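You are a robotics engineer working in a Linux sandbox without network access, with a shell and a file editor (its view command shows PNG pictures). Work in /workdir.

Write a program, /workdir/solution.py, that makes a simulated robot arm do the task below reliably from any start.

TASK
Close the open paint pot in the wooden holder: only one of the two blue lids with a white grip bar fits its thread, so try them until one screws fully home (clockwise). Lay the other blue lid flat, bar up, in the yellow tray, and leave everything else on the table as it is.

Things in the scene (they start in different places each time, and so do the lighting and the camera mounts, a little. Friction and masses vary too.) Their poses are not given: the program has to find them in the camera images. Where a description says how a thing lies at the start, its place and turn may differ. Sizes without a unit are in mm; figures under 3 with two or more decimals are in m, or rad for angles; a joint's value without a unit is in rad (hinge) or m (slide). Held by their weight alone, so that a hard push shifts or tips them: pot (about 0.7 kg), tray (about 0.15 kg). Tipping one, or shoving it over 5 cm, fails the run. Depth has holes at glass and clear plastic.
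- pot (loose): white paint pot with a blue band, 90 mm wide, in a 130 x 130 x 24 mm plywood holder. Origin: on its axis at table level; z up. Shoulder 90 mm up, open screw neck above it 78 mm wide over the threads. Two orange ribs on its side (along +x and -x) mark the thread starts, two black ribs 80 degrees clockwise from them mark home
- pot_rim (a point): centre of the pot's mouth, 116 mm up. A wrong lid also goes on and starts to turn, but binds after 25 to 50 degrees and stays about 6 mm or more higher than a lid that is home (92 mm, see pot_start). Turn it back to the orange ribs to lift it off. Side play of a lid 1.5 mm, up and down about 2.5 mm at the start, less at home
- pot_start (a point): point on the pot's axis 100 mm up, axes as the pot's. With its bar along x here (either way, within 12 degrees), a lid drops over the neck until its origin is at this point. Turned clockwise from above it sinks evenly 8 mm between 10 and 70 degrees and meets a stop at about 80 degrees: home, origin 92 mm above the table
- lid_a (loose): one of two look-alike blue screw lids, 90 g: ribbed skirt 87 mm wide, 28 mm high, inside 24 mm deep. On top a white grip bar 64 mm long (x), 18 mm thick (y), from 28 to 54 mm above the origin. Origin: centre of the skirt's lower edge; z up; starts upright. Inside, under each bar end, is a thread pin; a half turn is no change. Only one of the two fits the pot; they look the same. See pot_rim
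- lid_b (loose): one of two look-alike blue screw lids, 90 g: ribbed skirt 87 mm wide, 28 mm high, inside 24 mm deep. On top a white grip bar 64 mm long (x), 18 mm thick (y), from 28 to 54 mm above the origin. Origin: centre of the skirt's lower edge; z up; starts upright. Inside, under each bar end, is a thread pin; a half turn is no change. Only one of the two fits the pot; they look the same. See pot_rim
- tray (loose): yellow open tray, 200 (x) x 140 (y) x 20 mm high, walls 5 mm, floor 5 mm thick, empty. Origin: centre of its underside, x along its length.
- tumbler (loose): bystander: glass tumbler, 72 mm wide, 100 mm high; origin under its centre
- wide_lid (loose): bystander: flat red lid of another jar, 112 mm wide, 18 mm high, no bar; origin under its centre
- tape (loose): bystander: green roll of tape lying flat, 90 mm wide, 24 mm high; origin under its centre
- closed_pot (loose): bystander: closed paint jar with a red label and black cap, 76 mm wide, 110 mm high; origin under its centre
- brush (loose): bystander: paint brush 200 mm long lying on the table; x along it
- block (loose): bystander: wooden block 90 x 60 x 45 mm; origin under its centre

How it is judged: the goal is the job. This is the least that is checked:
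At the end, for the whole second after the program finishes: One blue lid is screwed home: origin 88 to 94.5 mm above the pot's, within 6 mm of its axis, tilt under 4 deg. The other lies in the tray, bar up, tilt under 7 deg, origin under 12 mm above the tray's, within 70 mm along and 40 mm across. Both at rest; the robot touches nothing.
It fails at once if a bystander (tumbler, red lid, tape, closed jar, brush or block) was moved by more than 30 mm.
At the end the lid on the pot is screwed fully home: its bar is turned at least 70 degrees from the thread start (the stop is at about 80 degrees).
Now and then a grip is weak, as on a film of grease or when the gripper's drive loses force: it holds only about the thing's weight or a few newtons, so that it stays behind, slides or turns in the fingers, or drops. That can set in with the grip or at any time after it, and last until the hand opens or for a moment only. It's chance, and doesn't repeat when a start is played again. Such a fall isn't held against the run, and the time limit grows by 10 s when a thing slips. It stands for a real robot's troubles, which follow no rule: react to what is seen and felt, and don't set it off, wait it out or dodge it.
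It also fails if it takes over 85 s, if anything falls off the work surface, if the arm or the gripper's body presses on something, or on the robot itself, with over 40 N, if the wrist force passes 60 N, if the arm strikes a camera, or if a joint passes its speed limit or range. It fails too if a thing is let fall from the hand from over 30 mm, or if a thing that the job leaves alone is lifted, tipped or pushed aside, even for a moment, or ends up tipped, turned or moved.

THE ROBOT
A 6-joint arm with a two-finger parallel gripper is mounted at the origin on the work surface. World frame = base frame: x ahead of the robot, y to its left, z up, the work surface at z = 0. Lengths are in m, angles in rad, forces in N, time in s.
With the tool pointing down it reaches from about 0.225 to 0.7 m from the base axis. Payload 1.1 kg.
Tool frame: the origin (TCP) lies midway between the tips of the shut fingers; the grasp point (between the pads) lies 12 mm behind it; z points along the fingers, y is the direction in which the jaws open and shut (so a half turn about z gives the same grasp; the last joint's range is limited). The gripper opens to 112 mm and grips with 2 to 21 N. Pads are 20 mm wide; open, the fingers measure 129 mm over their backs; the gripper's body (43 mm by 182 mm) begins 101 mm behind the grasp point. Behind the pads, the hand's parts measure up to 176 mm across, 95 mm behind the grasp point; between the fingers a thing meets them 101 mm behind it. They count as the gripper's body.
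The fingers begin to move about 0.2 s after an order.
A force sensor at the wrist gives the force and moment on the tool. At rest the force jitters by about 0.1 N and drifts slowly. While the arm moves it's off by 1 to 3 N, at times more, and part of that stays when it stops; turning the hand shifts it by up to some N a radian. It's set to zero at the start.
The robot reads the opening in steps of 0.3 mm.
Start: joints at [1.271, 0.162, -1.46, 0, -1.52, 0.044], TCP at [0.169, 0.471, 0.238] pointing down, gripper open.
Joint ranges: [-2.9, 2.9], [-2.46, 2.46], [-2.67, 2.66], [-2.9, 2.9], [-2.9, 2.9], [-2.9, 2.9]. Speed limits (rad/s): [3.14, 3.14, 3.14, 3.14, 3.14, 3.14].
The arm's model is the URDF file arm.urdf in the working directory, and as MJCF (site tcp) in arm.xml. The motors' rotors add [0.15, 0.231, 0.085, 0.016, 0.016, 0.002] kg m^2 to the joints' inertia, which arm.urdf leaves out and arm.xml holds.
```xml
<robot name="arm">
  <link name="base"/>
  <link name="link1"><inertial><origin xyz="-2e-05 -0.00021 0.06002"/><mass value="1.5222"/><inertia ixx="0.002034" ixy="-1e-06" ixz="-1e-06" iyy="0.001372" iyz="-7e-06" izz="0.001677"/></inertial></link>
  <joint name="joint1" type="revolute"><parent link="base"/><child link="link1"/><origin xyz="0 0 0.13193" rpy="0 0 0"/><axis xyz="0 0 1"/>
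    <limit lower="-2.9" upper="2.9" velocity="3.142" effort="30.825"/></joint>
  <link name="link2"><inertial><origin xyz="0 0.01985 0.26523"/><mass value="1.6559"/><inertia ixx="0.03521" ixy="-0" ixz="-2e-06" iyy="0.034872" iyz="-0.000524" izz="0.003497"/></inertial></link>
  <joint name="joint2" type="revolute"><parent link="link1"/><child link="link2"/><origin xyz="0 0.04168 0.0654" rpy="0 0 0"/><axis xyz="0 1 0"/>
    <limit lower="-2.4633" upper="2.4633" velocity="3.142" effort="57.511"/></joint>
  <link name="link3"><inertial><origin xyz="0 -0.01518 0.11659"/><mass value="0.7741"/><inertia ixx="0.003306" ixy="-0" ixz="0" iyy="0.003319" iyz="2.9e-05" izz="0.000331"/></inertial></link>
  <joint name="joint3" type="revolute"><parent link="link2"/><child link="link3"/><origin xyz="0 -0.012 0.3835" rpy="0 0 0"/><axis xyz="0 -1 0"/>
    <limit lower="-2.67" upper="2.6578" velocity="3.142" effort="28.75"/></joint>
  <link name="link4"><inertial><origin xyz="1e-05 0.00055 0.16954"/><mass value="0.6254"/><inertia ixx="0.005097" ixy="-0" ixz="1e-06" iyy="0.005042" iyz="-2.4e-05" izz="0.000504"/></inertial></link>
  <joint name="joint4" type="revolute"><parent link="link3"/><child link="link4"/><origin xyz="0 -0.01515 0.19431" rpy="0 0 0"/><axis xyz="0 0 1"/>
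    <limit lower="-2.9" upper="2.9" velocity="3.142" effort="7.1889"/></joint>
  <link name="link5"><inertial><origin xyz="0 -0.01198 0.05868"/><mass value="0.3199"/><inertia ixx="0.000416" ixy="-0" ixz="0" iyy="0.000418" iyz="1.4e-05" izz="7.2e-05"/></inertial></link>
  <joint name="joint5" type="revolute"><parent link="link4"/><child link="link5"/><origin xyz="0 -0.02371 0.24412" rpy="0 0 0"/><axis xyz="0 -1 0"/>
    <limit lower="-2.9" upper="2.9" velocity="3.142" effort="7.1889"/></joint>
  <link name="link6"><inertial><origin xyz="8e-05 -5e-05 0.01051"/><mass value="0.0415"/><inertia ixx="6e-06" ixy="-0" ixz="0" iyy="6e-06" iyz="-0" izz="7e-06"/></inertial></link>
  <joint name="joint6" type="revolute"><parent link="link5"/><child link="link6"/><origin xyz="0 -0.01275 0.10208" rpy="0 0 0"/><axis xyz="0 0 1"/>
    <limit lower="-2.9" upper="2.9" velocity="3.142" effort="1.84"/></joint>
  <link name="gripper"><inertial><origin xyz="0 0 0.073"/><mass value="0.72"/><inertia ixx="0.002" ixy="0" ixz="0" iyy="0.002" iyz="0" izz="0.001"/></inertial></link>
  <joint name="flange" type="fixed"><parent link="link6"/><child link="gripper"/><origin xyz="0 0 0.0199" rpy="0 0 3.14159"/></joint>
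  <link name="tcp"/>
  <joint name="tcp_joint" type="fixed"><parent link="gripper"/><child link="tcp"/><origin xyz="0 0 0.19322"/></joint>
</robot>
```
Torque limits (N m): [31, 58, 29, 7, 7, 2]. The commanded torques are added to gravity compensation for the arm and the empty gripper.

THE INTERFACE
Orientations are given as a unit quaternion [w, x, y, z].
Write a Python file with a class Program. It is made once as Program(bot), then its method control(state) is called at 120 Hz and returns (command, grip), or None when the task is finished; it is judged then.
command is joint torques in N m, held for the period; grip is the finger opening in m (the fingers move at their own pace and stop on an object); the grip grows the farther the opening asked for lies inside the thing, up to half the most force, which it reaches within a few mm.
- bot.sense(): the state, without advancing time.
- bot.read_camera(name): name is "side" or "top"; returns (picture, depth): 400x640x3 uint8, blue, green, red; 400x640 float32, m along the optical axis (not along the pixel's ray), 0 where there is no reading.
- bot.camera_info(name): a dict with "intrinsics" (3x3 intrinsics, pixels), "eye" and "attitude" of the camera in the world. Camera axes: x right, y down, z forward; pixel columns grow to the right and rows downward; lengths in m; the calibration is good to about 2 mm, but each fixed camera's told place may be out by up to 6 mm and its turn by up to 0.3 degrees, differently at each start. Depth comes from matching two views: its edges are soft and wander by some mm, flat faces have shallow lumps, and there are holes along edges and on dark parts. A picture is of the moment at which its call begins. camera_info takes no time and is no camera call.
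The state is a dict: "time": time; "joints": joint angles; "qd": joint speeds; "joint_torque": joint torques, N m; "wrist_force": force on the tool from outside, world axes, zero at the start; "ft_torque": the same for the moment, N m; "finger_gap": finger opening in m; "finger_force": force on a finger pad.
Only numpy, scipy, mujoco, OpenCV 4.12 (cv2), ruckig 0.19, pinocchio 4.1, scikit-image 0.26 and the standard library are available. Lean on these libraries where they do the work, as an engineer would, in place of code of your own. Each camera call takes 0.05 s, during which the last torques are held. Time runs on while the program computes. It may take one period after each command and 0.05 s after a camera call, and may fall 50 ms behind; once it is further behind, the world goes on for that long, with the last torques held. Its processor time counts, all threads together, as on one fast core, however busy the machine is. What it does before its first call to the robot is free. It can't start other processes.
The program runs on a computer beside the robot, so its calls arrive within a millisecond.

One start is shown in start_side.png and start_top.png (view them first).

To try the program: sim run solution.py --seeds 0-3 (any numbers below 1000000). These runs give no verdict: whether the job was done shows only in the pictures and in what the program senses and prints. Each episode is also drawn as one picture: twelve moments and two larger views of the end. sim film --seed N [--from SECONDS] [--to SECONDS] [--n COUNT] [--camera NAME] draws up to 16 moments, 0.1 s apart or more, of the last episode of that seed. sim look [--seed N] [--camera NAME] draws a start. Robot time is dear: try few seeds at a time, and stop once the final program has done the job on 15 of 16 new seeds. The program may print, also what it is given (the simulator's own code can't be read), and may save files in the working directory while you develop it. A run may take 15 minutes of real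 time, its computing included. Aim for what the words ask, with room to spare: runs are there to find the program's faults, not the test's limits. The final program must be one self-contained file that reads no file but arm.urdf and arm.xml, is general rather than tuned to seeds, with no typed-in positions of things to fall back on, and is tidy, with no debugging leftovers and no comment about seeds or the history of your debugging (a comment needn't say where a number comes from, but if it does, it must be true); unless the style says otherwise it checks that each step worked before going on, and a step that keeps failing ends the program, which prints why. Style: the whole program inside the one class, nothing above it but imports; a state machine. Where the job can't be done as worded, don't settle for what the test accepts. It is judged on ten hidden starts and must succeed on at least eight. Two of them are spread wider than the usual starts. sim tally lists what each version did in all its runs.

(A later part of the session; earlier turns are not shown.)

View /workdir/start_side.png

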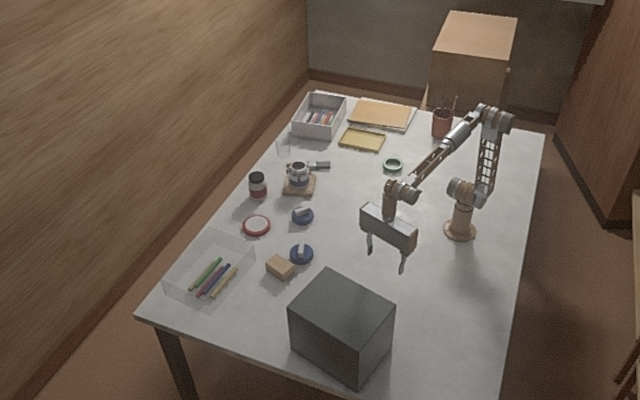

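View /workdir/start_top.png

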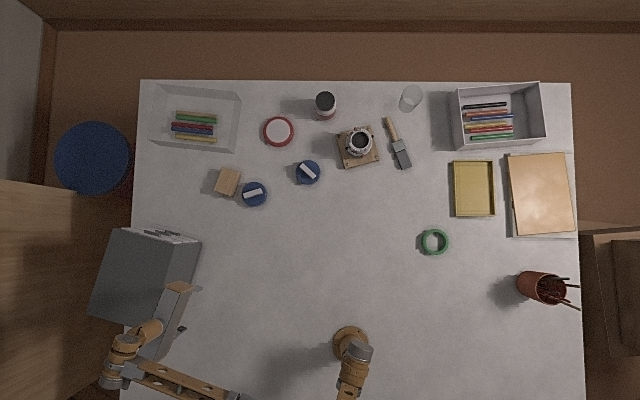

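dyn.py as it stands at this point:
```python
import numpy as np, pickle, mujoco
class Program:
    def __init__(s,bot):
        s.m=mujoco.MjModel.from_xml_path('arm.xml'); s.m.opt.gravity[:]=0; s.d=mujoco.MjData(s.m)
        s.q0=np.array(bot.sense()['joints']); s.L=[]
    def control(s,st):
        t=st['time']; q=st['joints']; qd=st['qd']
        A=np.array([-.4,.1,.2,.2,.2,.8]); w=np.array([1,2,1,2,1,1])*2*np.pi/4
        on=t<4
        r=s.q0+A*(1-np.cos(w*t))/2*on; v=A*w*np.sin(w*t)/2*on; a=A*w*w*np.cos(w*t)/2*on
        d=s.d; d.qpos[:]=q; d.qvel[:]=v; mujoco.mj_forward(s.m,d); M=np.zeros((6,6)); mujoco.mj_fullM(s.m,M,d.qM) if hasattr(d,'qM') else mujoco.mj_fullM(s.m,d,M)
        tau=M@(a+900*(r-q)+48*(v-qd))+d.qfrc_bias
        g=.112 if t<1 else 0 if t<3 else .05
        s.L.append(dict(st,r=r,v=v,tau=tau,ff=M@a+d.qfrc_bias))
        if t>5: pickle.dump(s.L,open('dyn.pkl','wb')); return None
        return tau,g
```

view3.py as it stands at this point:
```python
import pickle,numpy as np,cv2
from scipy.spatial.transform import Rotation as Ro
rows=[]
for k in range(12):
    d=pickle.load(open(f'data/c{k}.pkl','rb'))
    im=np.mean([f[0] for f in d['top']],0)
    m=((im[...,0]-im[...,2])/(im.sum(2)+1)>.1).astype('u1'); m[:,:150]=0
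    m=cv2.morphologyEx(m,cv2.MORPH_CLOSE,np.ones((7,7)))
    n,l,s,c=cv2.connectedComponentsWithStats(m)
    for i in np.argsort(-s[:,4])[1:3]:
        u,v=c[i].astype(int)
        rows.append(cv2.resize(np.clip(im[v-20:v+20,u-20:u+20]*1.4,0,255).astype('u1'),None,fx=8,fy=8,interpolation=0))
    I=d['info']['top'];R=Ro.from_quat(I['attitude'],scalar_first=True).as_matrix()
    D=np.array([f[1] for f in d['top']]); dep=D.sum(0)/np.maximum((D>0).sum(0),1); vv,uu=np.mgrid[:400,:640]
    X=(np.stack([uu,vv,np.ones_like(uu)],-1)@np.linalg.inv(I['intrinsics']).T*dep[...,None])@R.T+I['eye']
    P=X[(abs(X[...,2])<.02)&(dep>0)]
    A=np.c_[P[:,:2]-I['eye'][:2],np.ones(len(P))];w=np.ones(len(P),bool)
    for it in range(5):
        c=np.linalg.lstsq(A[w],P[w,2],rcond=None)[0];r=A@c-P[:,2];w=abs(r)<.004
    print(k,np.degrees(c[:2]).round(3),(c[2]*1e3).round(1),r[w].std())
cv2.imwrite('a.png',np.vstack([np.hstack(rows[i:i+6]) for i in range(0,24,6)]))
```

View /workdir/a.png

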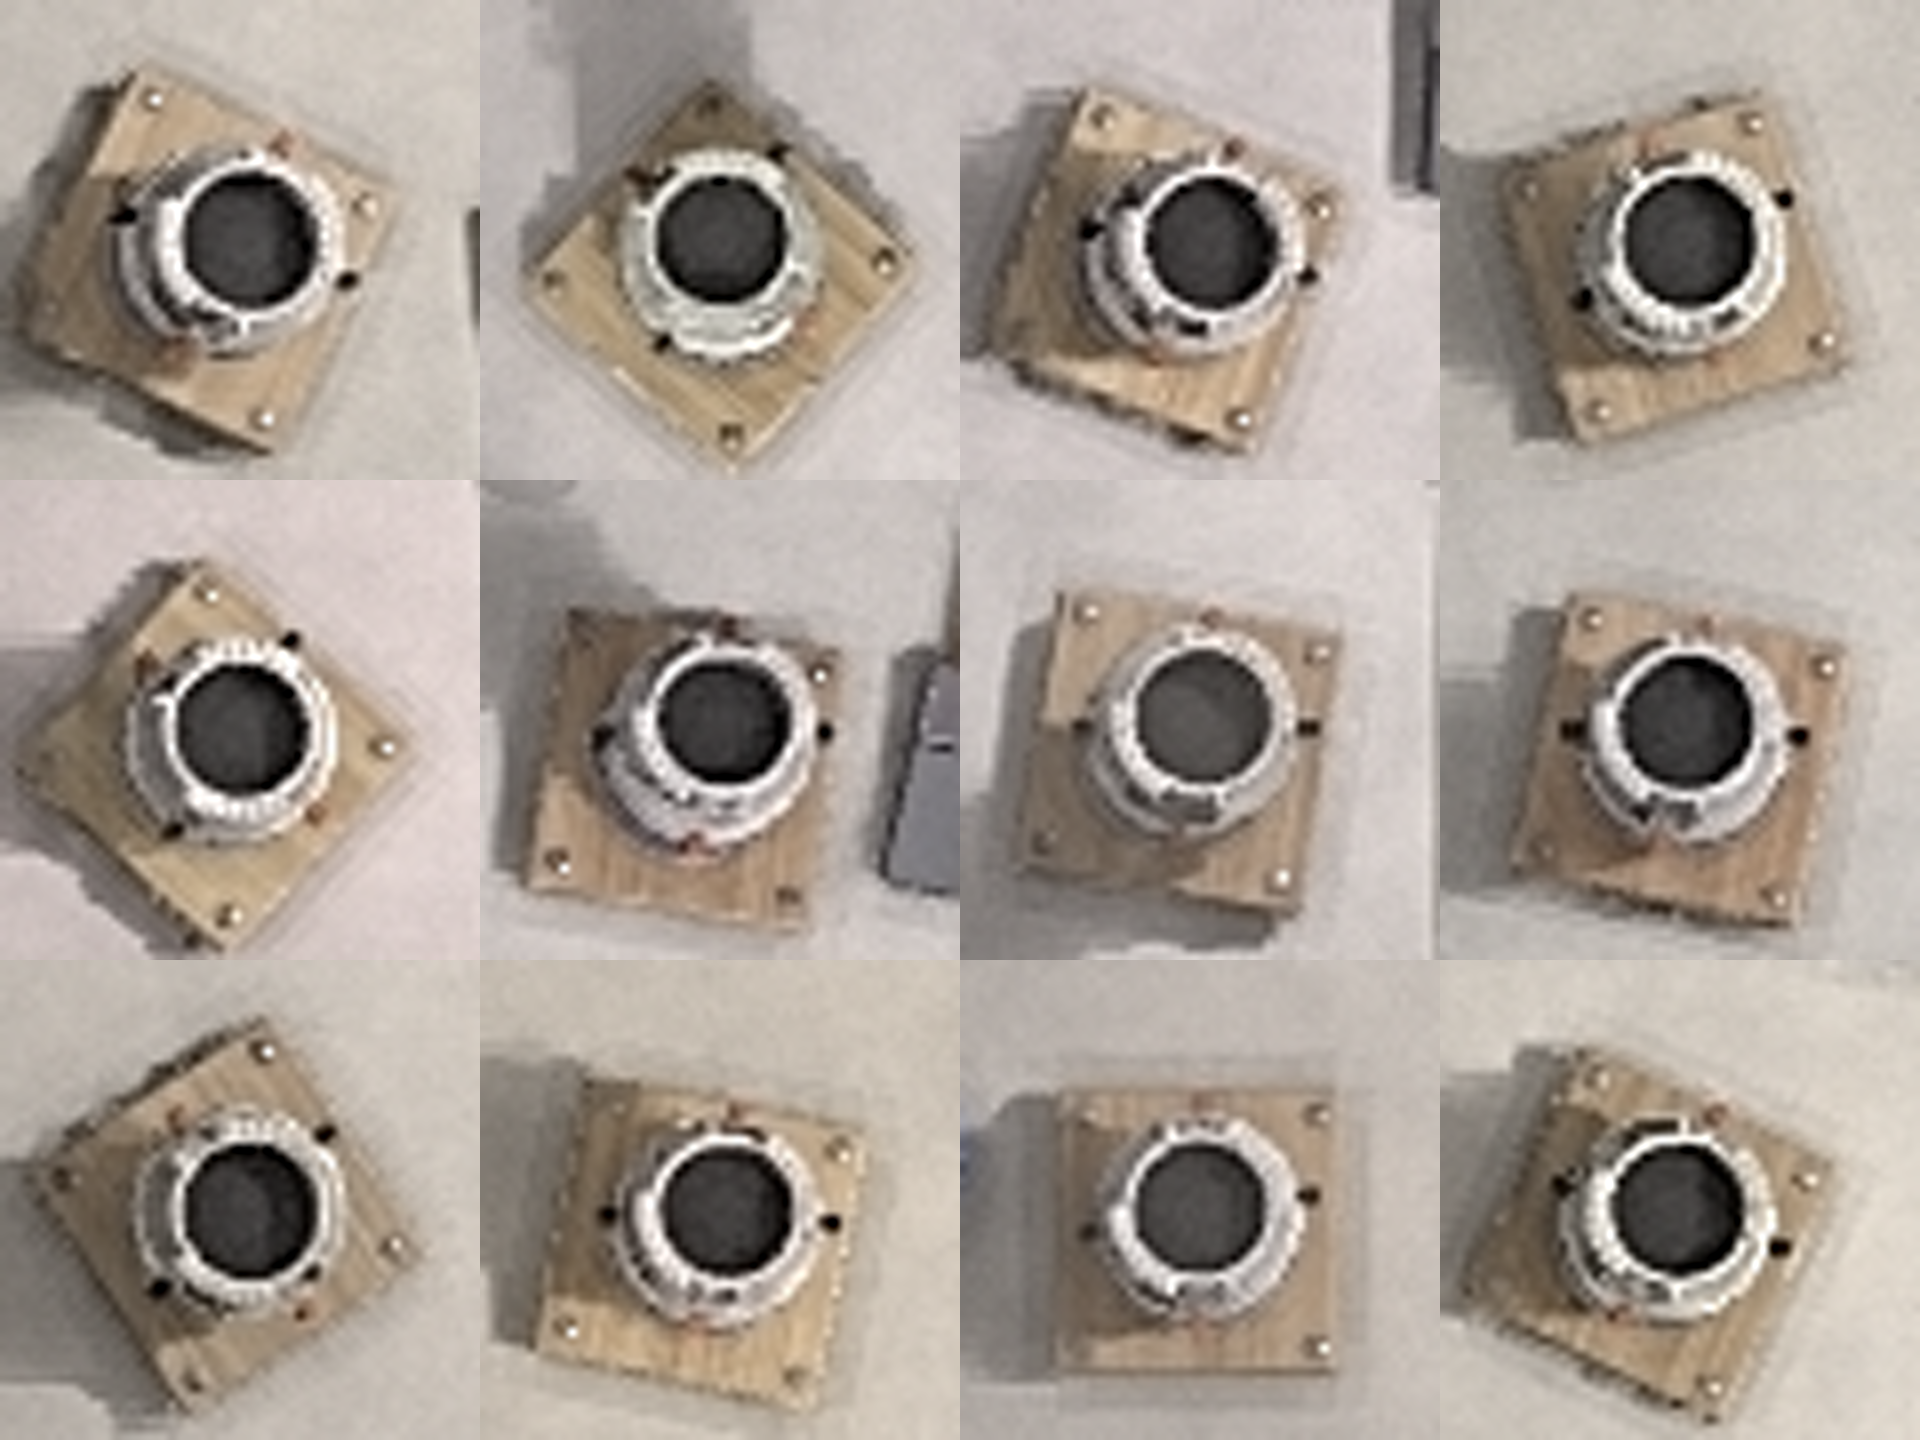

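```bash
cd /workdir; sed -i 's/m\[:,:150\]=0/m[:,:150]=0; m[:140]=0; m[300:]=0; m[:,350:]=0/; s/im.sum(2)+1)>.1/im.sum(2)+1)>.07/' view3.py; python3 view3.py >/dev/null; sed -i 's/mujoco.mj_fullM(s.m,M,d.qM) if hasattr(d,.qM.) else //' dyn.py; sim run dyn.py --seeds 0
cat > plot.py <<'E'
import numpy as np,cv2
def plot(t,panels,fn,marks=(),W=1800,H=170):
    out=[];t=np.array(t);cols=[(0,0,220),(0,150,0),(220,0,0),(0,150,200),(180,0,180),(100,100,0)]
    for name,Y in panels:
        Y=np.array(Y,float).reshape(len(t),-1);im=np.full((H,W,3),255,'u1');lo,hi=Y.min(),Y.max()+1e-9
        X=70+(t-t[0])/(t[-1]-t[0])*(W-80)
        for v in np.linspace(lo,hi,5):
            y=int(H-12-(v-lo)/(hi-lo)*(H-24));cv2.line(im,(70,y),(W,y),(225,)*3);cv2.putText(im,f'{v:.4g}',(0,y+4),0,.4,(0,0,0))
        for s in np.arange(np.ceil(t[0]),t[-1]):
            x=int(np.interp(s,t,X));cv2.line(im,(x,0),(x,H),(225,)*3);cv2.putText(im,f'{s:.0f}',(x,H-2),0,.35,(0,0,0))
        for k in range(Y.shape[1]): cv2.polylines(im,[np.c_[X,H-12-(Y[:,k]-lo)/(hi-lo)*(H-24)].astype('i4')],False,cols[k],1,cv2.LINE_AA)
        cv2.putText(im,name,(80,12),0,.5,(0,0,0));cv2.line(im,(0,H-1),(W,H-1),(0,0,0));out.append(im)
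    cv2.imwrite(fn,np.vstack(out))
E
python3 - <<'E'
import pickle,numpy as np
from plot import plot
L=pickle.load(open('dyn.pkl','rb'));g=lambda k:np.array([l[k] for l in L])
t=g('time');print(np.unique(np.diff(t).round(4)))
res=g('tau')-g('ff');v=g('qd')
for j in range(6):
    w=abs(v[:,j])>.03;print(j,np.linalg.lstsq(np.c_[np.sign(v[w,j]),v[w,j],np.ones(w.sum())],res[w,j],rcond=None)[0], v[-50:,j].std(), g('joints')[-50:,j].std())
plot(t,[('err',g('r')-g('joints')),('res',res[:,:3]),('res',res[:,3:]),('qd',v),('F',g('wrist_force')),('T',g('ft_torque')),('gap',g('finger_gap')),('ff',g('finger_force'))],'b.png')
E
```

View /workdir/a.png

View /workdir/b.png

```text
seed 0: ran (6.31 s)
  peaks (forces smoothed over 0.04 s; joint_speed as a share of its limit): {'wrist_N': 2.66, 'joint_speed': 0.24}
seed 0 drawn, picture: /workdir/pics/film_13_0.png
1 run
[0.0083 0.0084]
0 [ 1.06692584 -1.20615247  0.0376588 ] 0.011720405388784293 0.0019218664238582325
1 [  5.03590212 -85.58336776   0.28398538] 0.0018712620056292378 1.0133827437607529e-05
2 [  7.42763398 -42.56109271  -4.5403847 ] 0.002081725421444228 1.3511106440347315e-05
3 [ 0.79983368 -4.09410997 -0.01129672] 0.002923116431697993 0.0001624246256181501
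4 [ 0.70163402 -8.43309576 -0.22067444] 0.0030375589150102226 0.00012942057953311905
5 [ 0.0408778   0.17130429 -0.00090471] 0.0016414627075170616 0.000620639845681811
```

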